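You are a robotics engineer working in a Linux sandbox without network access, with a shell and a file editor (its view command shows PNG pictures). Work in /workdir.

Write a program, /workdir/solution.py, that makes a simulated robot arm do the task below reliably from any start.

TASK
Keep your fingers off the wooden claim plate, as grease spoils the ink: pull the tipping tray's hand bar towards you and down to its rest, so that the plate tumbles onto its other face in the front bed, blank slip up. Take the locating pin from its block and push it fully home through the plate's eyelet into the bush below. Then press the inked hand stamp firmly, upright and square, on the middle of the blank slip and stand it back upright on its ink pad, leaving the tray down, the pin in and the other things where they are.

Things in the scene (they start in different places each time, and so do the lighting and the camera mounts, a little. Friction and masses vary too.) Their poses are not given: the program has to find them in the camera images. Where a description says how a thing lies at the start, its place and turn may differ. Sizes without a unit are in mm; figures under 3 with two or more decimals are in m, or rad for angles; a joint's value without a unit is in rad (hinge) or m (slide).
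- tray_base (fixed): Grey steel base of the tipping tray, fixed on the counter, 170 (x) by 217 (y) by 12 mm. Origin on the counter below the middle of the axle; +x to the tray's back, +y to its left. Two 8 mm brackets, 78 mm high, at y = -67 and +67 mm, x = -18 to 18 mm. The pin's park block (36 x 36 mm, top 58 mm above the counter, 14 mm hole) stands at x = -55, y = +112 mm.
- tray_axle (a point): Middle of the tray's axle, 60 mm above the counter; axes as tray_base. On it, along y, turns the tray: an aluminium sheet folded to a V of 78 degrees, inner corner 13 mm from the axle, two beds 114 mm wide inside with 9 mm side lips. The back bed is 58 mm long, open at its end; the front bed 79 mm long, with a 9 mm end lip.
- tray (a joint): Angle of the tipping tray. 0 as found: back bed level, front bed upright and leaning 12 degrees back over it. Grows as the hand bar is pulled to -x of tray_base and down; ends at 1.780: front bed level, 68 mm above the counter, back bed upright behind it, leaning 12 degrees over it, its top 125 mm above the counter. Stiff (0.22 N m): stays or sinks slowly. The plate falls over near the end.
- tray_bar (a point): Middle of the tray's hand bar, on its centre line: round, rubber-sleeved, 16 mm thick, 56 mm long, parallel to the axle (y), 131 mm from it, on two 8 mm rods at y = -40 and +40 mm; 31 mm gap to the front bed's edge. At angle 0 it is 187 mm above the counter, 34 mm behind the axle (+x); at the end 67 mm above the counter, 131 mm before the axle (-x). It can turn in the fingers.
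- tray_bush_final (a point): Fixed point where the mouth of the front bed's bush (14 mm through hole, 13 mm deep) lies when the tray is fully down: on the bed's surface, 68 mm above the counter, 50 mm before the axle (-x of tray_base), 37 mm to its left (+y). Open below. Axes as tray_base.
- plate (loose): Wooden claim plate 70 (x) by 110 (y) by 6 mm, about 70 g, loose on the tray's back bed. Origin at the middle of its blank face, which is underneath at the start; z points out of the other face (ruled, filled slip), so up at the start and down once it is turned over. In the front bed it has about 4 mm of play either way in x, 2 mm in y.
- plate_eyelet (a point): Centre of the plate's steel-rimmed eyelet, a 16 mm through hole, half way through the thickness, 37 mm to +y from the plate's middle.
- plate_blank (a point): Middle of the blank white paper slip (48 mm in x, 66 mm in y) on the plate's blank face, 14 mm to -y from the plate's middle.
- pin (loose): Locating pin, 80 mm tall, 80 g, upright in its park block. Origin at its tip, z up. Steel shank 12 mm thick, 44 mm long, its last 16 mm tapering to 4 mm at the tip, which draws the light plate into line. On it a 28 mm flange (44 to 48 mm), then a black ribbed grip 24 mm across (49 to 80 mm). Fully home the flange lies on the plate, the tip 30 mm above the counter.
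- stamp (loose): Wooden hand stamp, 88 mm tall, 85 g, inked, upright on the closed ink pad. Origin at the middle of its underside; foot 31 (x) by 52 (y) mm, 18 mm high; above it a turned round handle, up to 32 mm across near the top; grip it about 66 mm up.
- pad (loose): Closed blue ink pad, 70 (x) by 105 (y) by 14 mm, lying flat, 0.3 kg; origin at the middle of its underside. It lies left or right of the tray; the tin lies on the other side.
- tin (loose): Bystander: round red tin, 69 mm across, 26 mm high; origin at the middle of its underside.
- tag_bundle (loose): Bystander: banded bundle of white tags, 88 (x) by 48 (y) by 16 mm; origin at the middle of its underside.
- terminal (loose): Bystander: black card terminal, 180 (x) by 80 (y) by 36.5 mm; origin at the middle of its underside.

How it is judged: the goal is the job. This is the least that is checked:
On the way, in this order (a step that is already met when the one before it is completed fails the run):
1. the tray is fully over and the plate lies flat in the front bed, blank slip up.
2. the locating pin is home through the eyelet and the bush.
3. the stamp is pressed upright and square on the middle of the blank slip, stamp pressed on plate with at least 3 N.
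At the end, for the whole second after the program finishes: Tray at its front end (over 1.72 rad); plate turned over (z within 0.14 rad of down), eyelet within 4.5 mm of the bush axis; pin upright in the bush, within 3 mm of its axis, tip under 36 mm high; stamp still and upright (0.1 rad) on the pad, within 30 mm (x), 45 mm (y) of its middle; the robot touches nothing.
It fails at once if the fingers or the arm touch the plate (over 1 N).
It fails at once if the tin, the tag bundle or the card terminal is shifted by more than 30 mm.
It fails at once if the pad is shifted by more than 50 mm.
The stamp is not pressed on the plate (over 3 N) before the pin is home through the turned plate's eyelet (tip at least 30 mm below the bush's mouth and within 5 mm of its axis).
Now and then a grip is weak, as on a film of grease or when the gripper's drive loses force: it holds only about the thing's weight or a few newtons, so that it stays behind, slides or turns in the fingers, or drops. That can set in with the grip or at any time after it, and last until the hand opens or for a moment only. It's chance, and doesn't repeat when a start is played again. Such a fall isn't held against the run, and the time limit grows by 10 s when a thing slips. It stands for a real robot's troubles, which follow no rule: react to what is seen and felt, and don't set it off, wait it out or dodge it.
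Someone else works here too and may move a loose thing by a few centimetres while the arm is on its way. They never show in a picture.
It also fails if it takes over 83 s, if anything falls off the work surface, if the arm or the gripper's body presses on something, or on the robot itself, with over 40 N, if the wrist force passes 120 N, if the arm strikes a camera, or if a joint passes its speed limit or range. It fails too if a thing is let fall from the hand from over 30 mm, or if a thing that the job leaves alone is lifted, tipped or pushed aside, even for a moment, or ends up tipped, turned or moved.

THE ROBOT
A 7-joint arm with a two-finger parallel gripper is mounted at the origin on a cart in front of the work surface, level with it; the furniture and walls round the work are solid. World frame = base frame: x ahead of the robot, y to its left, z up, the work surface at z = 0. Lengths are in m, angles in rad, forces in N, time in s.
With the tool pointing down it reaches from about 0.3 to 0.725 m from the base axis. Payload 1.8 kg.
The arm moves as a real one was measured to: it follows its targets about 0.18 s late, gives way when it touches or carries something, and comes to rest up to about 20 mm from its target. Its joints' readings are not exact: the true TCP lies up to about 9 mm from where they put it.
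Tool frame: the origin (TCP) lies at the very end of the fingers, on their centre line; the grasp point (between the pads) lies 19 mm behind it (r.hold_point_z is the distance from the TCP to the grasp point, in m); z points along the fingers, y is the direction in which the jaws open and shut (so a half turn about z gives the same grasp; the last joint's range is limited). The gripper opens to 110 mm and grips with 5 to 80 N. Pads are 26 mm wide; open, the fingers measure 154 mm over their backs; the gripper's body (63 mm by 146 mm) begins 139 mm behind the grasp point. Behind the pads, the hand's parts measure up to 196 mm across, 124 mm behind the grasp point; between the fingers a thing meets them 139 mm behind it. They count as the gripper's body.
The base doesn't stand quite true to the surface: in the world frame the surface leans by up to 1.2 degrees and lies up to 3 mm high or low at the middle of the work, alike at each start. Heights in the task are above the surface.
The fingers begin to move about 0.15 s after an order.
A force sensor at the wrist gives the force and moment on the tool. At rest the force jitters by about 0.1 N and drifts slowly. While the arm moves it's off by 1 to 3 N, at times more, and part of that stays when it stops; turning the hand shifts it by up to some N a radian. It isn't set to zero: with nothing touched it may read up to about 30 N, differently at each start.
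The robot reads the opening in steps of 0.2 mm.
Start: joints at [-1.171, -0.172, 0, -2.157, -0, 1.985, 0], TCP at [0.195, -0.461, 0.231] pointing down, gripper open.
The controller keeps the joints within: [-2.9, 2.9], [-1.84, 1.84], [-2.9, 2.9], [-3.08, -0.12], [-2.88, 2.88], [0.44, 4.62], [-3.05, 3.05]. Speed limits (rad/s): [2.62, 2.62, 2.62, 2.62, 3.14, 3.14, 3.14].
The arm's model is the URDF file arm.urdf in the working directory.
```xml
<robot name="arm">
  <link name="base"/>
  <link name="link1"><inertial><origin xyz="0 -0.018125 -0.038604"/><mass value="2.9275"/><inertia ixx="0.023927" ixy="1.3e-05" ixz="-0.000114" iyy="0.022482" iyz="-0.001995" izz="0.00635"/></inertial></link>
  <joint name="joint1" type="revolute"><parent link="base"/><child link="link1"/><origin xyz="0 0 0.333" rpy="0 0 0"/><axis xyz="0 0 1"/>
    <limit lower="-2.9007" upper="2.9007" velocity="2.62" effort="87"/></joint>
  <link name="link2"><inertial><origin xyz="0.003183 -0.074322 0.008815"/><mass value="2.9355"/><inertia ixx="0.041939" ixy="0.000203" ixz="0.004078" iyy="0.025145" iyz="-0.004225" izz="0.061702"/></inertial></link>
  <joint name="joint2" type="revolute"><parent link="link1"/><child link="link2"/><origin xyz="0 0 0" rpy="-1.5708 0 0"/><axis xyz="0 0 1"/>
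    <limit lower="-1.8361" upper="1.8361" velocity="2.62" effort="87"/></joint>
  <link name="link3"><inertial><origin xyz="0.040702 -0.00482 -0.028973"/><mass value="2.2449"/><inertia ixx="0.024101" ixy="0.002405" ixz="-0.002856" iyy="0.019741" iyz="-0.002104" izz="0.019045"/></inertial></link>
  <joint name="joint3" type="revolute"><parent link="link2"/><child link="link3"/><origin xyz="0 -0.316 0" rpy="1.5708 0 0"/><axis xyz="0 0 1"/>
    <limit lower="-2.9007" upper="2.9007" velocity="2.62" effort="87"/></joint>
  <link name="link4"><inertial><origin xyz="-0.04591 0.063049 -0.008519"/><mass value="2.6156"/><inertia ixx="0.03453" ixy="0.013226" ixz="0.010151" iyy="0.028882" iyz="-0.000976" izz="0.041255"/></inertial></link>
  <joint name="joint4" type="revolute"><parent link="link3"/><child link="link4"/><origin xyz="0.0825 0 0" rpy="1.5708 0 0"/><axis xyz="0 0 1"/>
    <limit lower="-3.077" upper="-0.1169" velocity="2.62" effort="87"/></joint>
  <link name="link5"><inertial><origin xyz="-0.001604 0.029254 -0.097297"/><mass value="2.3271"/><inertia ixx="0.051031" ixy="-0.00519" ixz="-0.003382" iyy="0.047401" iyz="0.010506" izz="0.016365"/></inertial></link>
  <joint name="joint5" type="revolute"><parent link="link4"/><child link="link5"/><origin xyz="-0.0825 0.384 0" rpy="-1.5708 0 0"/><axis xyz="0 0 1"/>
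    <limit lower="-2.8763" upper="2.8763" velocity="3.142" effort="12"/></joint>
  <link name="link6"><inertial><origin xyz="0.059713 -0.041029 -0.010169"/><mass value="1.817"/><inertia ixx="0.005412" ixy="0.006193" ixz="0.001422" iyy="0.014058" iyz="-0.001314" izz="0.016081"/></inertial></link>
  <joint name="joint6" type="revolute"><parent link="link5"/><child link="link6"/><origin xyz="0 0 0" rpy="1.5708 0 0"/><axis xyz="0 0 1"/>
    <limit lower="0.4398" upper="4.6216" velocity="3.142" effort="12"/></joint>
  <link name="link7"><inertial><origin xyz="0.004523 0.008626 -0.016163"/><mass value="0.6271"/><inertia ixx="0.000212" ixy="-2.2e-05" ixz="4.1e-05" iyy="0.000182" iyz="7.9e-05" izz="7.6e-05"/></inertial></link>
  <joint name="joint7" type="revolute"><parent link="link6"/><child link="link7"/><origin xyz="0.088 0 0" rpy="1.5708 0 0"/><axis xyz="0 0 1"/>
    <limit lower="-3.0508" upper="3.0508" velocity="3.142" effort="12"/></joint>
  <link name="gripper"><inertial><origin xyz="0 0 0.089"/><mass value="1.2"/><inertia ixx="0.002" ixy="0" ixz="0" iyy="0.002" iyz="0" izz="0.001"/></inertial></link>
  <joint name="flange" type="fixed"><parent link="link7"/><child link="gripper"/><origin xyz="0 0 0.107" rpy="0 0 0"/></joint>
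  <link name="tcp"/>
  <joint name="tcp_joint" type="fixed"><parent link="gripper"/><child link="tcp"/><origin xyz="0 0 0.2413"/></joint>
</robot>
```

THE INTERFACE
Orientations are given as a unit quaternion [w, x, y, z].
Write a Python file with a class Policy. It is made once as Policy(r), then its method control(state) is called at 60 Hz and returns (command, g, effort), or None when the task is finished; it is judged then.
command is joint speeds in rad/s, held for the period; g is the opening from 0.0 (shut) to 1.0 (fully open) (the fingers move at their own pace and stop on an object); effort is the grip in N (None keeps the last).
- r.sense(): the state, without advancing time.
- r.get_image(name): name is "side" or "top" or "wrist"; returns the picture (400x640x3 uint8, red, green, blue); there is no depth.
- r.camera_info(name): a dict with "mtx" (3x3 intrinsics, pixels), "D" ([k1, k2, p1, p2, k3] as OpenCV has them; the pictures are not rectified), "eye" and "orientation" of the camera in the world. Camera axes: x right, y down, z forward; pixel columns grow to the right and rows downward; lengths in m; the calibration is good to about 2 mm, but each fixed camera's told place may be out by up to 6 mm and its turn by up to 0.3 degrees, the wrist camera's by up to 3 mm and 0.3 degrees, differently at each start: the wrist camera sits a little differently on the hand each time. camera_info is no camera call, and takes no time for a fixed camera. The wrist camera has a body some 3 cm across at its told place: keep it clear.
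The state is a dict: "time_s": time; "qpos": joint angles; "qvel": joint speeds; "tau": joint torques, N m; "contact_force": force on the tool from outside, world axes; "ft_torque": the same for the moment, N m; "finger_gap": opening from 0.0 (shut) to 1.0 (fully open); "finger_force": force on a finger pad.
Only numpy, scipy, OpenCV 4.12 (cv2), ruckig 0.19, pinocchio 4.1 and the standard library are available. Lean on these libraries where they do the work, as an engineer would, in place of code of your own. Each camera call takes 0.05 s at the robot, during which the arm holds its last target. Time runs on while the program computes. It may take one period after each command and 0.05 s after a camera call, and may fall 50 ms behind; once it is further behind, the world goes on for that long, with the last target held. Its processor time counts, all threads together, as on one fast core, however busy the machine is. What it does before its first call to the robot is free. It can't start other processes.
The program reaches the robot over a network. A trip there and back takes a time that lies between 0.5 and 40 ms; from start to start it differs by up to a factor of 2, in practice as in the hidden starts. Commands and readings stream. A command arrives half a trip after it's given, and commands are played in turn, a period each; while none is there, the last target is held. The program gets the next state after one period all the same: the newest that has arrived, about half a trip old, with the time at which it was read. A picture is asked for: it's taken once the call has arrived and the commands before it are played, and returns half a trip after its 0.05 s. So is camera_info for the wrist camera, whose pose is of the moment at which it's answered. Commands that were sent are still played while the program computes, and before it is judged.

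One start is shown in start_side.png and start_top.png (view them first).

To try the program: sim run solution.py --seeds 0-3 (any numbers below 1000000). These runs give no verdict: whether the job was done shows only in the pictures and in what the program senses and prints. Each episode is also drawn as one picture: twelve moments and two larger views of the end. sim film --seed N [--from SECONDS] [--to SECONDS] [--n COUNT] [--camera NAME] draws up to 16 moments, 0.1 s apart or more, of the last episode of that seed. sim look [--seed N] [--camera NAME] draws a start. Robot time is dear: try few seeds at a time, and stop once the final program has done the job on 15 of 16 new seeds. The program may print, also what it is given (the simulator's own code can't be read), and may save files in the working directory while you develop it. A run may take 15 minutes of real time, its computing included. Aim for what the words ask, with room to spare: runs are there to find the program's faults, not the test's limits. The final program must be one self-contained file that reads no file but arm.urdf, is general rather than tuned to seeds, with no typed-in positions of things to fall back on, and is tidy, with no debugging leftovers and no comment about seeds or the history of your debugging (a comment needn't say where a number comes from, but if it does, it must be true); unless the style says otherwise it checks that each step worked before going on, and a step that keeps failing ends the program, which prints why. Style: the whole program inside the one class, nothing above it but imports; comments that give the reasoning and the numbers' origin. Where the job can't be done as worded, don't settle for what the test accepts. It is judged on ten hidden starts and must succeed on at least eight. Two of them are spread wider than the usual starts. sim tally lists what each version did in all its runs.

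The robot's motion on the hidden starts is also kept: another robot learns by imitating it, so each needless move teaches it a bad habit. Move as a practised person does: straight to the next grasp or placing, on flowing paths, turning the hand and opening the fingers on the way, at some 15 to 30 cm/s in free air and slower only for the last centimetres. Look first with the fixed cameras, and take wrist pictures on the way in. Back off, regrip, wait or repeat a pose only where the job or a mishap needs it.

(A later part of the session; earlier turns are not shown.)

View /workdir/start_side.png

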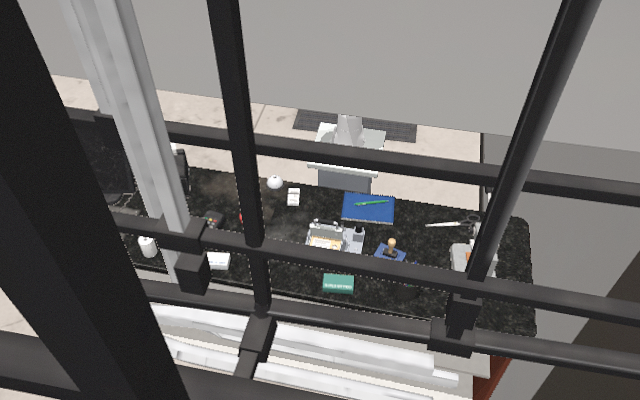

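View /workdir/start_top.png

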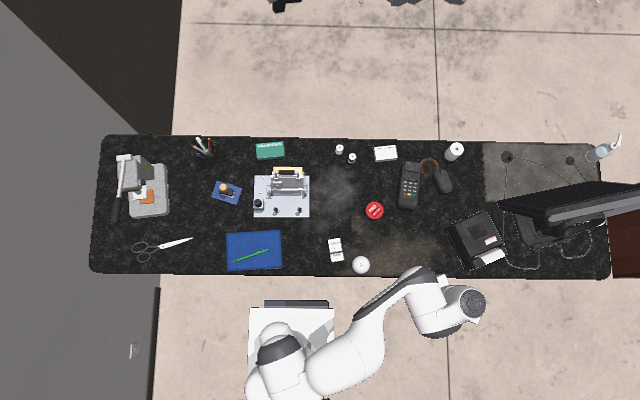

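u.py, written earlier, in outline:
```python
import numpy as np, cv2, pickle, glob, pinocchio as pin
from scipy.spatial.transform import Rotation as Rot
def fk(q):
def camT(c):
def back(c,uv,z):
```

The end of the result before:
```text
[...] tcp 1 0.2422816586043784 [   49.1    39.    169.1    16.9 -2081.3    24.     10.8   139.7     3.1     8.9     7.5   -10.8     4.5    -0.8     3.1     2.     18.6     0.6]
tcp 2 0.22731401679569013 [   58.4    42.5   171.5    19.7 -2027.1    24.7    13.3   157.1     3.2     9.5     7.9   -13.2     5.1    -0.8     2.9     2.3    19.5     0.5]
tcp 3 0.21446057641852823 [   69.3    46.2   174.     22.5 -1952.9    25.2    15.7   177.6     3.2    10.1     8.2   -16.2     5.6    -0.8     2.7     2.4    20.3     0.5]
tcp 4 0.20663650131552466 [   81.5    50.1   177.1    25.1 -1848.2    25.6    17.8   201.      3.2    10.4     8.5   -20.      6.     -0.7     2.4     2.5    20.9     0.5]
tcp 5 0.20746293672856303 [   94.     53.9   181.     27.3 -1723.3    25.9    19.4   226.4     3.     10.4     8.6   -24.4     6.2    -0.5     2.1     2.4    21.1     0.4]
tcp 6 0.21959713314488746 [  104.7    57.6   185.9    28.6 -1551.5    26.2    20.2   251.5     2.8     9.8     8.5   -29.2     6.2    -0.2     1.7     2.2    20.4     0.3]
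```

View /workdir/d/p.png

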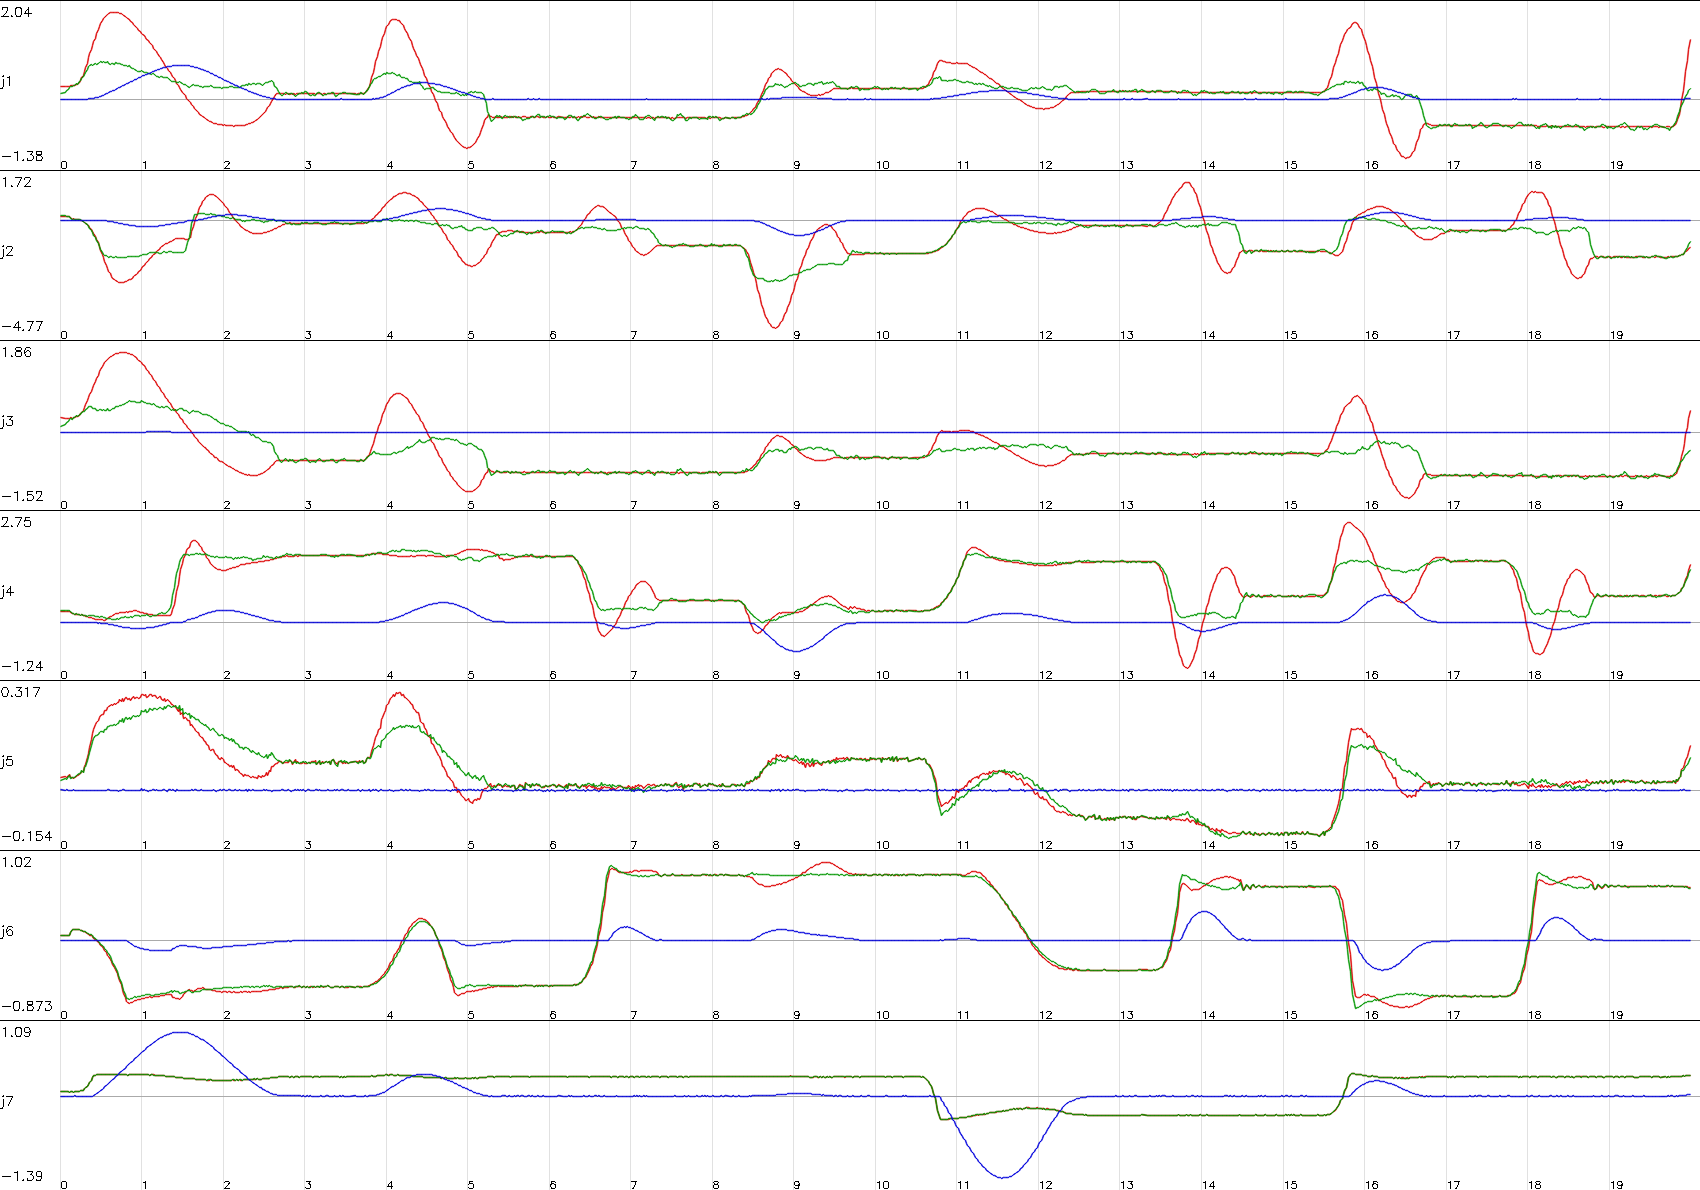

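```bash
cd /workdir; cat > arm.py <<'E'
from u import *
KQ=np.array([40,30,50,25,35,25,10.]);DQ=np.array([4,6,5,5,3,2,1.]);KX=np.array([400]*3+[15.]*3);DX=np.array([37]*3+[2.]*3)
G=M.getFrameId('gripper')
def mats(q,arm=.1):
    J=pin.computeFrameJacobian(M,D,q,G,pin.LOCAL_WORLD_ALIGNED)
    m=pin.crba(M,D,q);m=np.triu(m)+np.triu(m,1).T
    return np.diag(KQ)+J.T@(KX[:,None]*J),np.diag(DQ)+J.T@(DX[:,None]*J),m+np.diag(arm*np.ones(7))
class Arm:
    def __init__(s,q,fr,bias,delay,arm):
        s.q=q.copy();s.v=np.zeros(7);s.fr=fr;s.b=bias;s.h=[q.copy()]*12;s.d=delay;s.f=np.zeros(7);s.arm=arm
    def step(s,qt,F=None):
        s.h.append(qt.copy());K,C,m=mats(s.q,s.arm);dt=1/120;Mi=np.linalg.inv(m+dt*C*.5)
        for k in range(2):
            d=s.d-k/2;i=int(d);t=s.h[-1-i]*(1-d+i)+s.h[-2-i]*(d-i)
            v=s.v+dt*Mi@(K@(t-s.q)-C@s.v+s.b+s.f)
            for it in range(4):
                for j in range(7):
                    n=min(max(s.f[j]-v[j]/Mi[j,j]/dt,-s.fr[j]),s.fr[j]);v+=Mi[:,j]*(dt*(n-s.f[j]));s.f[j]=n
            s.v=v;s.q=s.q+v*dt
if __name__=='__main__':
    from scipy.optimize import least_squares
    L,P=pickle.load(open('d/survey.pkl','rb'));L=[l for l in L if l['time_s']<20]
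    A=lambda k:np.array([l[k] for l in L]);q=A('qpos');qt=A('qt')
    def f(p):
        a=Arm(q[0],p[:7],p[7:14],p[14],np.r_[[p[15]]*4,[p[16]]*3]);o=[]
        for x in qt:o.append(a.q);a.step(x)
        return np.r_[(np.array(o)-q).ravel(),.005*(p-p0)]
    p0=np.r_[.4,.8,.6,.75,.7,.7,.33,np.zeros(7),4.3,.3,.1]
    r=least_squares(f,p0,diff_step=None,x_scale=.1,max_nfev=8);print(r.x,r.fun[:-17].reshape(-1,7).std(0))
E
time python3 arm.py
```

```bash
cd /workdir; python3 -c "
from u import *
L,P=pickle.load(open('d/survey.pkl','rb'))
z=lambda i,x,y,w,h,k:cv2.resize(P[i]['im'][y:y+h,x:x+w,::-1],None,fx=k,fy=k,interpolation=cv2.INTER_CUBIC)
cv2.imwrite('d/m.png',np.vstack([np.hstack([z(4,80,0,300,250,3),z(3,220,0,300,250,3)]),np.hstack([z(6,340,0,300,250,3),z(5,300,200,100,83,9)[np.r_[0,0,0,0:747]]])]))
c=P[6]['b'];X=np.linalg.inv(camT(c))@fk(P[6]['s2']['qpos'])
for p in [[0,0,0],[.005,0,0],[0,.055,0],[0,-.055,0]]:
  a=c['mtx']@(X@np.r_[p,1])[:3];print(a/a[2])
"
```

View /workdir/d/m.png

```text
[ 0.3634  1.0226  0.4561  0.768   0.7     0.7375  0.3185 -0.3568  1.2176  0.1448 -0.629  -0.0004  0.0082  0.0521  5.653   0.0665  0.0185] [0.0007 0.001  0.0005 0.0012 0.     0.0012 0.0008]

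real	0m22.358s
user	0m25.106s
sys	0m0.056s
```

```text
[343.0248 241.8604   1.    ]
[343.1143 234.219    1.    ]
[431.4245 241.8637   1.    ]
[254.6037 241.8571   1.    ]
```

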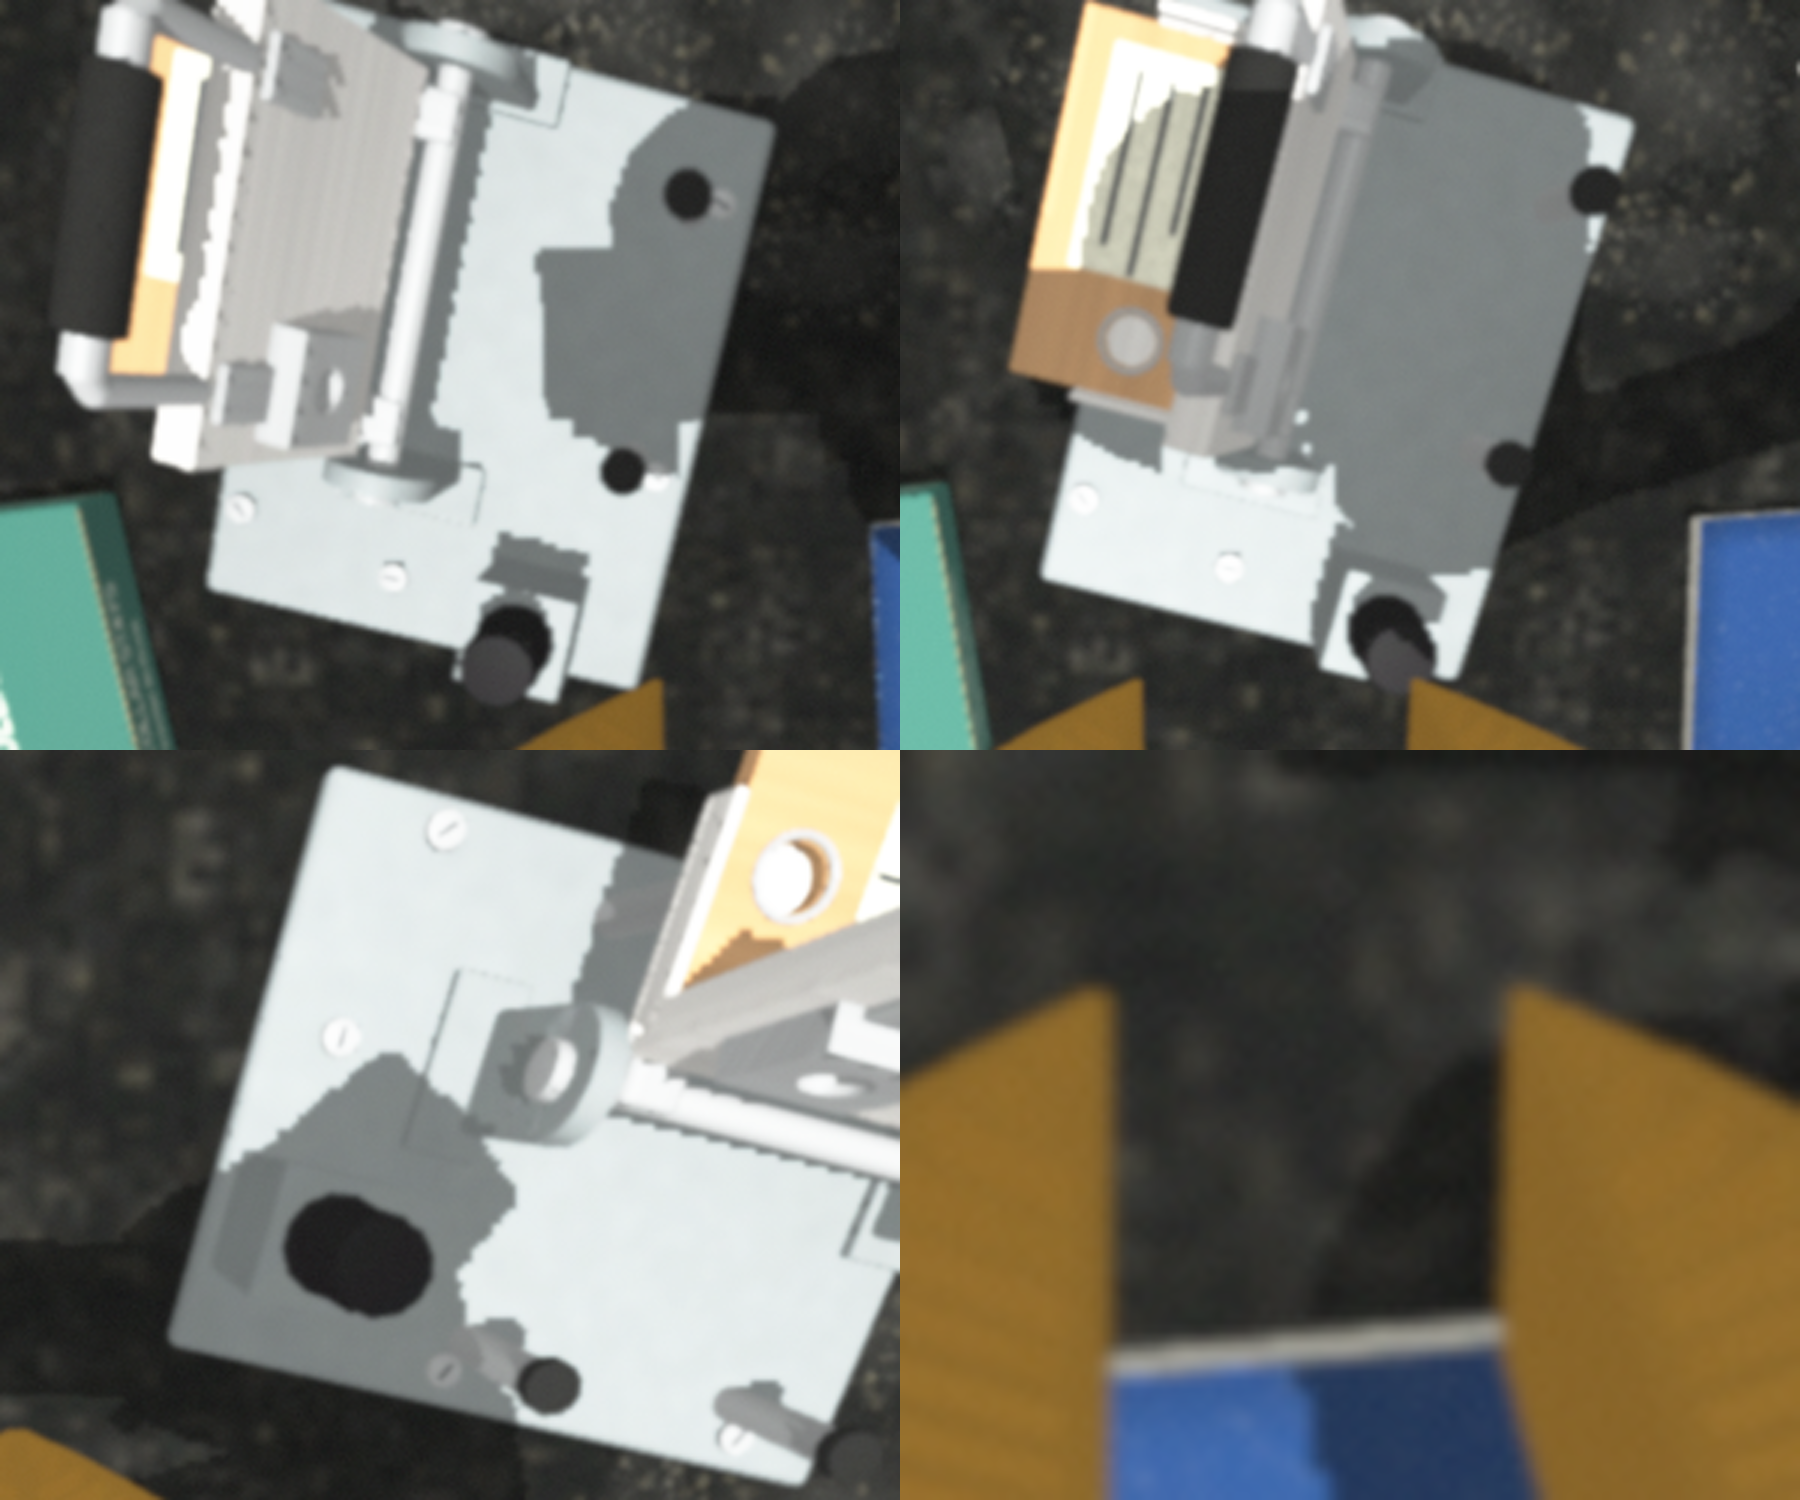

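```bash
cd /workdir; mkdir -p src; cat > src/motion.py <<'E'
    # ------------------------------------------------------------------ motion
    # A hand pose is six numbers: the TCP's place, the hand's lean about world x
    # and y, and its turn about the vertical. The reference is a sum of strokes;
    # one may begin before the last has ended, so corners are rounded and a
    # correction from a picture blends into the move under way.

    @staticmethod
    def frame(pose):
        """The rotation that a pose's lean and turn stand for."""
        return pin.exp3(np.array([pose[3], pose[4], 0.0])) @ pin.exp3(np.array([0.0, 0.0, pose[5]]))

    def at(self, pose, points):
        """World place of points given in the axes of a pose."""
        return pose[:3] + np.asarray(points, float) @ self.frame(pose).T

    def tool(self, q):
        pin.framesForwardKinematics(self.model, self.data, q)
        return self.data.oMf[self.tcp_id].copy()

    def jacobian(self, q, frame_id):
        return pin.computeFrameJacobian(self.model, self.data, q, frame_id, pin.LOCAL_WORLD_ALIGNED).copy()

    def joints_for(self, pose, q):
        """Newton steps from q. Joint 3 is left out, which keeps the elbow up."""
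        rotation = self.frame(pose) @ np.diag([1.0, -1.0, -1.0])
        for _ in range(3):
            now = self.tool(q)
            error = np.r_[pose[:3] - now.translation, pin.log3(rotation @ now.rotation.T)]
            jac = self.jacobian(q, self.tcp_id)
            jac[:, 2] = 0.0
            q = q + jac.T @ np.linalg.solve(jac @ jac.T + 1e-4 * np.eye(6), error)
            q = np.clip(q, self.q_low, self.q_high)
        return q

    def stroke(self, offset, duration):
        """Begin a stroke now; offset(u) is its share of the pose as u runs from 0 to 1."""
        self.strokes.append((self.clock, duration, offset))
        self.goal = self.goal + offset(1.0)

    def go(self, pose, duration=None, speed=0.2):
        """Begin a straight stroke that takes the goal to pose; returns how long it lasts."""
        step = np.asarray(pose, float) - self.goal
        if duration is None:
            duration = self.time_for(step, speed)
        self.stroke(lambda u: u * step, duration)
        return duration

    @staticmethod
    def time_for(step, speed=0.2):
        """Time for a step at a mean speed, at most 1 rad/s of turn, and gentle if it is short."""
        length = np.linalg.norm(step[:3])
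        return max(length / speed, 2.6 * np.sqrt(length), np.linalg.norm(step[3:]), 0.25)

    def reference(self, time):
        pose = self.goal.copy()
        for start, duration, offset in self.strokes:
            u = min(max((time - start) / duration, 0.0), 1.0)
            pose += offset(self.ease(u, duration)) - offset(1.0)
        return pose

    @staticmethod
    def ease(u, duration):
        """Progress with half-cosine speed ramps of up to 0.6 s and an even speed between."""
        ramp = min(0.5, 0.6 / duration)
        near = min(u, 1.0 - u)
        part = min(near, ramp)
        done = (0.5 * (part - ramp / np.pi * np.sin(np.pi * part / ramp)) + near - part) / (1.0 - ramp)
        return done if u <= 0.5 else 1.0 - done

    def time_left(self):
        return max([start + duration - self.clock for start, duration, _ in self.strokes], default=0.0)

    def halt(self):
        """Drop what is left of all strokes."""
        self.goal, self.strokes = self.reference(self.clock), []

    def wait(self, seconds):
        end = self.clock + seconds
        while self.clock < end:
            yield

    def finish(self, early=0.0):
        """Run until the strokes are within `early` seconds of their end."""
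        yield from self.wait(self.time_left() - early)

    def settle(self, tolerance=0.002, patience=0.6):
        """Run until the hand itself is at the goal."""
        yield from self.finish()
        end = self.clock + patience
        while self.clock < end and np.linalg.norm(self.tcp - self.goal[:3]) > tolerance:
            yield

    def track(self):
        """Joint speeds that make the soft arm follow the reference.

        The arm is a spring and damper about its target, so the target is led by
        the deflection that inertia, damping and friction call for. Feedback
        compares the joints with the reference of one dead time ago.
        """
        self.strokes = [s for s in self.strokes if s[0] + s[1] > self.clock - 0.1]
        h = 2 * self.DT
        q = self.q_ref = self.joints_for(self.reference(self.clock), self.q_ref)
        before, after = (self.joints_for(self.reference(self.clock + d), q) for d in (-h, h))
        speed, accel = (after - before) / (2 * h), (after - 2 * q + before) / h ** 2
        self.history.append(np.r_[self.clock, q])
        past = np.array(self.history)
        due = np.array([np.interp(self.clock - self.dead_time, past[:, 0], c) for c in past.T[1:]])
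        error = due - self.state["qpos"]

        jac = self.jacobian(q, self.flange_id)
        spring = np.diag(self.JOINT_SPRING) + jac.T @ (self.FLANGE_SPRING[:, None] * jac)
        damper = np.diag(self.JOINT_DAMPER) + jac.T @ (self.FLANGE_DAMPER[:, None] * jac)
        inertial = pin.rnea(self.model, self.data, q, speed, np.clip(accel, -6, 6)).copy()
        inertial -= pin.computeGeneralizedGravity(self.model, self.data, q)
        # In contact the error is the thing's say, not a fault: leave the arm soft.
        firm = 0.0 if self.soft else 1.0
        self.firm += np.clip(firm - self.firm, -0.1, 0.1)
        self.load += firm * self.KI * self.DT * spring @ np.clip(error, -self.EC, self.EC)
        self.load = np.clip(self.load, -4 * self.FRICTION, 4 * self.FRICTION)
        friction = self.KF * self.FRICTION * np.clip(speed / self.V0 + self.firm * error / self.E0, -1, 1)
        torque = inertial + damper @ speed + friction + self.load
        wanted = q + self.firm * self.KP * error + np.linalg.solve(spring, torque)
        command = np.clip(0.5 * (wanted - self.q_target) / self.DT, -2.2, 2.2)
        self.q_target = self.q_target + command * self.DT
        return command
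E
cat > tune.py <<'E'
from arm import *
from collections import deque
exec('class C:\n'+open('src/motion.py').read())
def run(par,seed,pl=False):
    rg=np.random.default_rng(seed);s=C();s.DT=1/60;s.model=M;s.data=M.createData();s.tcp_id=F;s.flange_id=G
    s.JOINT_SPRING,s.JOINT_DAMPER,s.FLANGE_SPRING,s.FLANGE_DAMPER=KQ,DQ,KX,DX;s.FRICTION=np.array([.4,1,.45,.77,.7,.73,.32])
    s.KI,s.KP,s.KF,s.V0,s.E0,s.EC=par;s.q_low=M.lowerPositionLimit;s.q_high=M.upperPositionLimit
    q=np.array([-1.171,-.172,0,-2.157,0,1.985,0]);s.q_ref=q.copy();s.q_target=q.copy();s.goal=np.r_[fk(q)[:3,3],0,0,-1.171];s.strokes=[];s.clock=0;s.history=deque(maxlen=20);s.soft=False;s.firm=1;s.load=np.zeros(7)
    d=rg.uniform(5.3,7.5);s.dead_time=(d+1.3+rg.uniform(-.5,.5))/60
    a=Arm(q,s.FRICTION*rg.uniform(.7,1.3,7),rg.normal(0,1,7)*[.3,1,.2,.5,.05,.05,.05],d,np.r_[[.07]*4,[.02]*3])
    out=[];ends=[]
    def sc():
        for g in [[.62,0,.22,0,0,-1.57],[.62,0,.17,0,0,-1.57],[.47,0,.06,0,0,-1.57],[.54,.12,.14,0,0,0],[.54,.12,.07,0,0,0],[.54,.12,.14,0,0,0],[.545,.045,.14,0,0,0],[.545,.045,.08,0,0,0],[.55,-.25,.16,0,0,.5],[.55,-.25,.06,0,0,.5]]:
            s.go(g);yield from s.finish(-.2)
            for i in range(25):ends.append(len(out));yield
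    for _ in sc():
        s.state={'qpos':a.q};s.track();T=fk(a.q);r=s.reference(s.clock-s.dead_time)
        out.append(np.r_[s.clock,(T[:3,3]-r[:3])*1e3,T[:2,2]*1e3,a.v]);a.step(s.q_target);s.clock+=s.DT
    o=np.array(out)
    if pl:plot(o[:,0],[('e',o[:,1:4]),('tilt',o[:,4:6]),('v',o[:,6:])],H=250)
    n=np.linalg.norm(o[:,1:4],axis=1)
    return np.sqrt((n[120:]**2).mean()),n[120:].max(),np.sqrt((n[ends]**2).mean()),n[ends].max(),abs(o[ends,6:]).mean()*100
def ev(p):return p,np.mean([run(p,k) for k in range(4)],0)
if __name__=='__main__':
    from multiprocessing import Pool
    import itertools
    for p,r in Pool(4).map(ev,list(itertools.product([1,2,3],[0,.4],[.6,.9],[.02],[.008,.02,1],[.01]))):print(p,r)
E
OMP_NUM_THREADS=1 OPENBLAS_NUM_THREADS=1 python3 tune.py
```

```text
(1, 0, 0.6, 0.02, 0.008, 0.01) [2.5605 5.8886 2.2139 4.6836 0.0965]
(1, 0, 0.6, 0.02, 0.02, 0.01) [2.9261 6.5441 2.7363 5.6461 0.0348]
(1, 0, 0.6, 0.02, 1, 0.01) [3.1956 6.992  3.0658 6.3125 0.0298]
(1, 0, 0.9, 0.02, 0.008, 0.01) [1.6228 3.5396 1.3477 2.3534 0.0292]
(1, 0, 0.9, 0.02, 0.02, 0.01) [1.7386 3.6185 1.5147 2.6413 0.0131]
(1, 0, 0.9, 0.02, 1, 0.01) [1.7855 3.8384 1.5544 2.7045 0.0135]
(1, 0.4, 0.6, 0.02, 0.008, 0.01) [1.7548 4.3865 1.306  2.4296 0.0322]
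(1, 0.4, 0.6, 0.02, 0.02, 0.01) [1.922  4.8325 1.5795 3.0291 0.0162]
(1, 0.4, 0.6, 0.02, 1, 0.01) [2.0292 5.0661 1.7396 3.4506 0.014 ]
(1, 0.4, 0.9, 0.02, 0.008, 0.01) [1.2474 3.0915 0.9748 1.5741 0.011 ]
(1, 0.4, 0.9, 0.02, 0.02, 0.01) [1.279  3.0186 1.0472 1.6966 0.0086]
(1, 0.4, 0.9, 0.02, 1, 0.01) [1.2905 2.9518 1.0837 1.7396 0.0086]
(2, 0, 0.6, 0.02, 0.008, 0.01) [2.6013 6.9628 2.0964 4.9059 0.1872]
(2, 0, 0.6, 0.02, 0.02, 0.01) [2.9839 7.7689 2.6526 6.0801 0.1306]
(2, 0, 0.6, 0.02, 1, 0.01) [3.4388 8.2714 3.084  6.3766 0.0463]
(2, 0, 0.9, 0.02, 0.008, 0.01) [1.6752 4.0859 1.4131 2.7202 0.066 ]
(2, 0, 0.9, 0.02, 0.02, 0.01) [1.9382 4.7409 1.878  3.9267 0.044 ]
(2, 0, 0.9, 0.02, 1, 0.01) [2.2191 5.1036 2.0963 4.3709 0.0296]
(2, 0.4, 0.6, 0.02, 0.008, 0.01) [1.8965 5.293  1.373  2.8271 0.0612]
(2, 0.4, 0.6, 0.02, 0.02, 0.01) [2.1311 5.9472 1.7689 3.7563 0.0558]
(2, 0.4, 0.6, 0.02, 1, 0.01) [2.3888 6.4787 2.1113 4.5489 0.03  ]
(2, 0.4, 0.9, 0.02, 0.008, 0.01) [1.3451 3.5359 1.0469 1.8333 0.0191]
(2, 0.4, 0.9, 0.02, 0.02, 0.01) [1.418  3.5564 1.2178 2.1778 0.0162]
(2, 0.4, 0.9, 0.02, 1, 0.01) [1.4941 3.9096 1.3363 2.5228 0.0145]
(3, 0, 0.6, 0.02, 0.008, 0.01) [2.6822 7.2402 2.174  4.9099 0.2479]
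(3, 0, 0.6, 0.02, 0.02, 0.01) [2.9939 8.1229 2.4786 5.5043 0.2096]
(3, 0, 0.6, 0.02, 1, 0.01) [3.473  9.4754 3.2022 7.457  0.1393]
(3, 0, 0.9, 0.02, 0.008, 0.01) [1.9714 5.3032 1.5811 3.2006 0.1046]
(3, 0, 0.9, 0.02, 0.02, 0.01) [2.3142 6.2397 2.0527 4.2296 0.1146]
(3, 0, 0.9, 0.02, 1, 0.01) [2.9714 7.6421 2.8853 5.9621 0.0828]
(3, 0.4, 0.6, 0.02, 0.008, 0.01) [2.0405 5.8977 1.5042 2.9744 0.1018]
(3, 0.4, 0.6, 0.02, 0.02, 0.01) [2.2839 6.3661 1.8396 3.6712 0.1065]
(3, 0.4, 0.6, 0.02, 1, 0.01) [2.5872 6.8269 2.3029 4.7393 0.086 ]
(3, 0.4, 0.9, 0.02, 0.008, 0.01) [1.4419 3.7575 1.0917 2.0572 0.0313]
(3, 0.4, 0.9, 0.02, 0.02, 0.01) [1.5446 4.0352 1.2686 2.3825 0.0344]
(3, 0.4, 0.9, 0.02, 1, 0.01) [1.6542 4.4104 1.4053 2.7554 0.033 ]
```

```bash
cd /workdir; export OMP_NUM_THREADS=1 OPENBLAS_NUM_THREADS=1; sed -i 's/itertools.product(.*))):print/itertools.product([1,2],[.5,.8,1.1],[.9,1],[.01],[.008],[.01,.003]))):print/' tune.py; python3 tune.py
```

```text
(1, 0.5, 0.9, 0.01, 0.008, 0.01) [1.187  3.1029 0.9089 1.3124 0.0098]
(1, 0.5, 0.9, 0.01, 0.008, 0.003) [1.3358 3.4142 1.0414 1.6908 0.0092]
(1, 0.5, 1, 0.01, 0.008, 0.01) [1.2175 3.1557 0.9147 1.3991 0.0186]
(1, 0.5, 1, 0.01, 0.008, 0.003) [1.403  3.4822 1.0583 1.8019 0.0176]
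(1, 0.8, 0.9, 0.01, 0.008, 0.01) [1.0729 2.9086 0.817  1.1943 0.0109]
(1, 0.8, 0.9, 0.01, 0.008, 0.003) [1.1814 3.1994 0.9236 1.5839 0.0103]
(1, 0.8, 1, 0.01, 0.008, 0.01) [1.1094 2.8994 0.8284 1.391  0.0156]
(1, 0.8, 1, 0.01, 0.008, 0.003) [1.2407 3.1456 0.9519 1.6668 0.0148]
(1, 1.1, 0.9, 0.01, 0.008, 0.01) [1.0422 2.5537 0.8121 1.3378 0.0229]
(1, 1.1, 0.9, 0.01, 0.008, 0.003) [1.1526 2.8776 0.9447 1.6105 0.0199]
(1, 1.1, 1, 0.01, 0.008, 0.01) [1.0494 2.5973 0.7898 1.4247 0.0275]
(1, 1.1, 1, 0.01, 0.008, 0.003) [1.1564 2.9343 0.8927 1.6396 0.0255]
(2, 0.5, 0.9, 0.01, 0.008, 0.01) [1.2717 3.4841 0.9553 1.601  0.0153]
(2, 0.5, 0.9, 0.01, 0.008, 0.003) [1.3591 3.5196 1.0452 1.6775 0.0157]
(2, 0.5, 1, 0.01, 0.008, 0.01) [1.2789 3.6891 0.91   1.4524 0.0237]
(2, 0.5, 1, 0.01, 0.008, 0.003) [1.3905 3.7811 0.943  1.5769 0.0272]
(2, 0.8, 0.9, 0.01, 0.008, 0.01) [1.179  3.3397 0.895  1.4589 0.0204]
(2, 0.8, 0.9, 0.01, 0.008, 0.003) [1.2051 3.365  0.9156 1.5242 0.019 ]
(2, 0.8, 1, 0.01, 0.008, 0.01) [1.1839 3.4429 0.8543 1.5078 0.027 ]
(2, 0.8, 1, 0.01, 0.008, 0.003) [1.2325 3.4528 0.8691 1.3774 0.0231]
(2, 1.1, 0.9, 0.01, 0.008, 0.01) [1.1904 2.7834 0.9633 1.8579 0.0674]
(2, 1.1, 0.9, 0.01, 0.008, 0.003) [1.1999 2.9604 0.9598 1.753  0.0476]
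(2, 1.1, 1, 0.01, 0.008, 0.01) [1.1819 2.8142 0.8922 2.008  0.0698]
(2, 1.1, 1, 0.01, 0.008, 0.003) [1.1819 2.9233 0.8767 1.7549 0.0652]
```

```bash
cd /workdir; cat > src/vision.py <<'E'
    # ------------------------------------------------------------------ seeing
    # A thing is first found roughly, by matching its footprint in a map drawn
    # from a picture, and then exactly, by fitting the outlines of its convex
    # parts to the picture's edges. Things have six-number poses like the hand.

    @staticmethod
    def camera_pose(info):
        return pin.SE3(pin.Quaternion(*info["orientation"]).normalized().matrix(), np.array(info["eye"]))

    @staticmethod
    def make_view(image, info, pose):
        """A picture with its calibration, split into the three tints that tell things apart."""
        red, green, blue = cv2.split(image)
        return {"pose": pose, "K": np.array(info["mtx"]), "D": np.array(info["D"]), "hidden": [],
                "light": cv2.max(green, blue), "blue": cv2.subtract(blue, red),
                "wood": cv2.subtract(red, blue), "image": image}

    def top_view(self):
        return self.make_view(self.r.get_image("top"), self.top_info, self.camera_pose(self.top_info))

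    def wrist_view(self):
        """A wrist picture, taken on the move: its pose comes from the joints at that moment."""
        before = self.r.sense()
        image = self.r.get_image("wrist")
        after = self.r.sense()
        return self.hand_view(image, before, after)

    def hand_view(self, image, before, after):
        times = [before["time_s"], max(after["time_s"], before["time_s"] + 0.05)]
        path = CubicHermiteSpline(times, [before["qpos"], after["qpos"]], [before["qvel"], after["qvel"]])
        tool = self.tool(path(times[1] - self.SHUTTER))
        view = self.make_view(image, self.wrist_info, tool * self.mount)
        view["tool"] = tool
        view["gap"] = after["finger_gap"] * self.SPAN
        for side in (-1, 1):
            finger = (self.FINGER + [0, view["gap"] / 2, 0]) * [1, side, 1]
            view["hidden"].append(finger @ tool.rotation.T + tool.translation)
        return view

    @staticmethod
    def project(view, points):
        local = (np.reshape(points, (-1, 3)) - view["pose"].translation) @ view["pose"].rotation
        flat = local[:, :2] / np.maximum(local[:, 2:], 0.02)
        r2 = np.minimum((flat ** 2).sum(1, keepdims=True), 2.0)
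        flat = flat * (1 + r2 * (view["D"][0] + r2 * view["D"][1]))
        return flat @ view["K"][:2, :2].T + view["K"][:2, 2]

    @staticmethod
    def box(x, y, z):
        return np.array(list(product(x, y, z)), float)

    @staticmethod
    def turned(*rings):
        """Points of a body turned about z, from its (height, radius) rings."""
        angles = np.linspace(0, 2 * np.pi, 24, endpoint=False)
        return np.array([[r * np.cos(a), r * np.sin(a), z] for z, r in rings for a in angles])

    def map_of(self, view, layer, centre, half, cell):
        """A layer of a picture as it lies in the level plane through centre; rows along y."""
        x, y = (centre[i] + cell * np.arange(-round(half[i] / cell), round(half[i] / cell) + 1) for i in (0, 1))
        grid = np.stack([*np.meshgrid(x, y), np.full((len(y), len(x)), centre[2])], -1)
        pixels = self.project(view, grid).reshape(len(y), len(x), 2).astype(np.float32)
        return cv2.remap(layer, pixels, None, cv2.INTER_LINEAR).astype(np.float32), grid

    def match(self, chart, grid, patches, turns):
        """Best pose and score (1 is perfect) of a footprint painted as (outline, value) patches."""
        cell = grid[0, 1, 0] - grid[0, 0, 0]
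        n = int(max(np.linalg.norm(p[:, :2], axis=1).max() for p, _ in patches) / cell) + 1
        chart = cv2.copyMakeBorder(chart, n, n, n, n, cv2.BORDER_CONSTANT)
        best = (None, -np.inf)
        for turn in turns:
            stencil = np.zeros((2 * n + 1, 2 * n + 1), np.float32)
            for points, value in patches:
                corners = self.at(np.array([0, 0, 0, 0, 0, turn]), points)[:, :2] / cell + n
                cv2.fillConvexPoly(stencil, cv2.convexHull(np.int32(corners * 16)), value, shift=4)
            for sign in (1, -1):
                stencil[stencil * sign > 0] /= abs(stencil[stencil * sign > 0].sum())
            _, score, _, (col, row) = cv2.minMaxLoc(cv2.matchTemplate(chart, stencil, cv2.TM_CCORR))
            if score > best[1]:
                best = (np.r_[grid[row, col], 0, 0, turn], score)
        return best

    def cover(self, view, bodies, margin=2):
        """Mask of the pixels behind convex bodies, given as world points."""
        mask = np.zeros(view["light"].shape, np.uint8)
        for body in bodies:
            hull = cv2.convexHull(np.int32(np.round(self.project(view, body))))
            cv2.fillConvexPoly(mask, hull, 1)
            if margin:
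                cv2.polylines(mask, [hull], True, 1, 2 * margin + 1)
        return mask

    def outline(self, view, pose, body, mask):
        """Body points every 3 px along its unmasked outline, and outward normals in the picture."""
        pixels = self.project(view, self.at(pose, body))
        first = cv2.convexHull(np.float32(pixels), returnPoints=False).ravel()
        second = np.roll(first, -1)
        sides = pixels[second] - pixels[first]
        lengths = np.linalg.norm(sides, axis=1) + 1e-9
        ends = np.cumsum(lengths)
        marks = np.arange(0.5, ends[-1], max(min(3.0, ends[-1] / 40), ends[-1] / 200))
        k = np.searchsorted(ends, marks)
        back = ((ends[k] - marks) / lengths[k])[:, None]
        points = body[first[k]] * back + body[second[k]] * (1 - back)
        normals = sides[k][:, ::-1] * [1, -1] / lengths[k][:, None]
        col, row = np.int32(self.project(view, self.at(pose, points))).T
        seen = (col > 4) & (row > 4) & (col < mask.shape[1] - 5) & (row < mask.shape[0] - 5)
        seen[seen] = mask[row[seen], col[seen]] == 0
        return points[seen], normals[seen]

    @staticmethod
    def edges(layer, sign, pixels, normals, reach):
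        """Distance along each normal to the best edge within reach, and whether there is one.

        Edges are chosen by contrast ratio, which a shadow doesn't change, and
        then placed at the steepest point. sign is +1 if the inside is higher.
        """
        steps = np.arange(-reach - 4, reach + 5)
        rays = np.float32(pixels[:, None] + normals[:, None] * steps[:, None])
        values = cv2.remap(layer, rays, None, cv2.INTER_LINEAR, borderMode=cv2.BORDER_REPLICATE).astype(float)
        inner, outer = values[:, 2:-6], values[:, 6:-2]
        contrast = sign * (inner - outer) / (inner + outer + 30)
        rows = np.arange(len(pixels))
        pick = np.argmax(contrast * (1 - 0.3 * (steps[4:-4] / reach) ** 2), 1)
        slope = -sign * np.gradient(values, axis=1)
        near = pick[:, None] + 4 + np.arange(-2, 3)
        peak = near[rows, np.argmax(slope[rows[:, None], near], 1)]
        a, b, c = (slope[rows, peak + i] for i in (-1, 0, 1))
        shift = np.clip(0.5 * (c - a) / np.maximum(2 * b - a - c, 1e-6), -1, 1)
        return steps[peak] + shift, contrast[rows, pick] > 0.15

    def fit(self, view, guess, parts, spread, hidden=(), reaches=(10, 5, 3)):
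        """Fit a pose so that its parts, each (body, layer, sign), lie on the picture's edges.

        spread is how far each number may be expected to lie from the guess.
        Returns the pose and, for each part, the share of its outline that fits.
        """
        mask = self.cover(view, [*view["hidden"], *hidden])
        pose, prior = guess.copy(), 1 / np.square(spread)
        for reach in reaches:
            found, sizes = [], np.zeros(len(parts))
            for index, (body, layer, sign) in enumerate(parts):
                points, normals = self.outline(view, pose, body, mask)
                sizes[index] = len(points)
                if len(points):
                    pixels = self.project(view, self.at(pose, points))
                    distance, good = self.edges(view[layer], sign, pixels, normals, reach)
                    found.append(np.c_[points, normals, (pixels * normals).sum(1) + distance,
                                       np.full(len(points), index)][good])
            if sum(map(len, found)) < 10:
                return guess.copy(), np.zeros(len(parts))
            found = np.vstack(found)

            def miss(p):
                return (self.project(view, self.at(p, found[:, :3])) * found[:, 3:5]).sum(1) - found[:, 5]

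            error = miss(pose)
            jac = np.stack([miss(pose + 1e-5 * e) - error for e in np.eye(6)], 1) / 1e-5
            for scale in reach * np.array([0.7, 0.4, 0.25, 0.25]):
                # Neighbouring edge points err together, so each counts as 2 px uncertain.
                weight = 0.25 / (1 + (error / scale) ** 2) ** 2
                step = -np.linalg.solve((jac.T * weight) @ jac + np.diag(prior),
                                        jac.T @ (weight * error) + prior * (pose - guess))
                pose, error = pose + step, error + jac @ step
        fitting = np.bincount(found[np.abs(error) < 1.2, 6].astype(int), minlength=len(parts))
        return pose, fitting / np.maximum(sizes, 15)
E
cat > v0.py <<'E'
from u import *
from itertools import product
from scipy.interpolate import CubicHermiteSpline
import time
exec('class C:\n'+open('src/motion.py').read()+open('src/vision.py').read())
s=C();s.model=M;s.data=D;s.tcp_id=F;s.SPAN=.11;s.SHUTTER=.05
s.FINGER=np.vstack([s.box((-.01,.01),(0,.002),(0,)),s.box((-.014,.014),(0,.03),(-.07,-.13))])
o=pickle.load(open(glob.glob('d/start*')[0],'rb'))
L,P=pickle.load(open('d/survey.pkl','rb'))
s.wrist_info=o['wrist'][1];s.mount=s.tool(o['s']['qpos']).inverse()*s.camera_pose(s.wrist_info)
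v=s.make_view(*o['top'],s.camera_pose(o['top'][1]))
t=time.time()
ch,g=s.map_of(v,v['light'],[.57,0,.012],[.25,.5],.005)
B=s.box((-.1,.07),(-.08,.137),(.012,))
pose,sc=s.match(np.clip((ch-70)/60,0,1),g,[(s.box((-.12,.07),(-.1,.157),(0,)),-1),(B,1)],np.radians(np.arange(-44,45,4)));print(pose,sc,time.time()-t)
pose[2]=0
pose,sh=s.fit(v,pose,[(B,'light',1)],[.01,.01,1e-4,1e-4,1e-4,.1],reaches=(3,2));print(pose,sh)
BAR=s.turned((-.028,.008),(.028,.008))[:,[0,2,1]]+[.034,0,.187]
PIN=s.turned((.063,.012),(.094,.012))+[-.055,.112,0]
I=[]
for p in P[1:7]:
    v=s.hand_view(p['im'],p['s0'],p['s1']);t=time.time()
    hid=[s.at(pose,s.box((-.01,.085),(-.06,.06),(.06,.075))),s.at(pose,s.box((-.073,-.037),(.094,.13),(.012,.058)))]
    pose,sh=s.fit(v,pose,[(B,'light',1)],[.01,.01,.01,.02,.02,.05],hid);print(p['tag'],pose,sh,time.time()-t)
    im=p['im'][...,::-1].copy()
    for b in (BAR,PIN):
        p2,sh=s.fit(v,pose,[(b,'light',-1)],[.01,.01,1e-4,1e-5,1e-5,1e-5]);print('    ',s.frame(pose).T@(p2-pose)[:3],sh)
    for b in [s.at(pose,x) for x in (B,BAR,PIN)]+v['hidden']:
        cv2.polylines(im,[cv2.convexHull(np.int32(s.project(v,b)*16))],True,(0,0,255),1,cv2.LINE_AA,4)
    I.append(im)
cv2.imwrite('d/m.png',np.vstack([np.hstack(I[i:i+3]) for i in range(0,6,3)]))
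E
python3 v0.py
```

View /workdir/d/m.png

```text
[ 0.605  -0.04    0.012   0.      0.     -0.2793] 0.8798718452453613 0.015147209167480469
[ 0.605  -0.0392 -0.     -0.      0.     -0.2472] [0.8769]
a [ 0.6082 -0.046   0.0025  0.002   0.0007 -0.2458] [1.] 0.0020275115966796875
     [ 0.0007  0.0077 -0.    ] [0.8636]
     [-0.0002 -0.0008  0.    ] [0.65]
b [ 0.6097 -0.0438  0.0029  0.0021 -0.0002 -0.245 ] [0.8667] 0.0019240379333496094
     [-0.0002  0.0023 -0.    ] [0.9552]
     [ 0.0013  0.0005 -0.    ] [0.8]
c [ 0.6094 -0.0433  0.0028  0.0003 -0.0011 -0.2439] [0.8394] 0.0018694400787353516
     [ 0.0003  0.002  -0.    ] [0.6835]
     [ 0.0017  0.0003 -0.    ] [0.8286]
d [ 0.6094 -0.0424  0.0046  0.0002 -0.0016 -0.2449] [0.8872] 0.0018711090087890625
     [ 0.0015  0.0015 -0.    ] [0.5679]
     [-0.0006 -0.0004  0.    ] [0.7]
e [ 0.6082 -0.0432  0.0044 -0.0019 -0.0019 -0.2427] [0.9452] 0.0018777847290039062
     [0. 0. 0.] [0.]
     [0.0009 0.002  0.    ] [0.8]
f [ 0.6078 -0.0421  0.004  -0.0045 -0.0023 -0.2406] [0.9929] 0.0018694400787353516
     [0. 0. 0.] [0.]
     [ 0.0009  0.0003 -0.    ] [0.5778]
```

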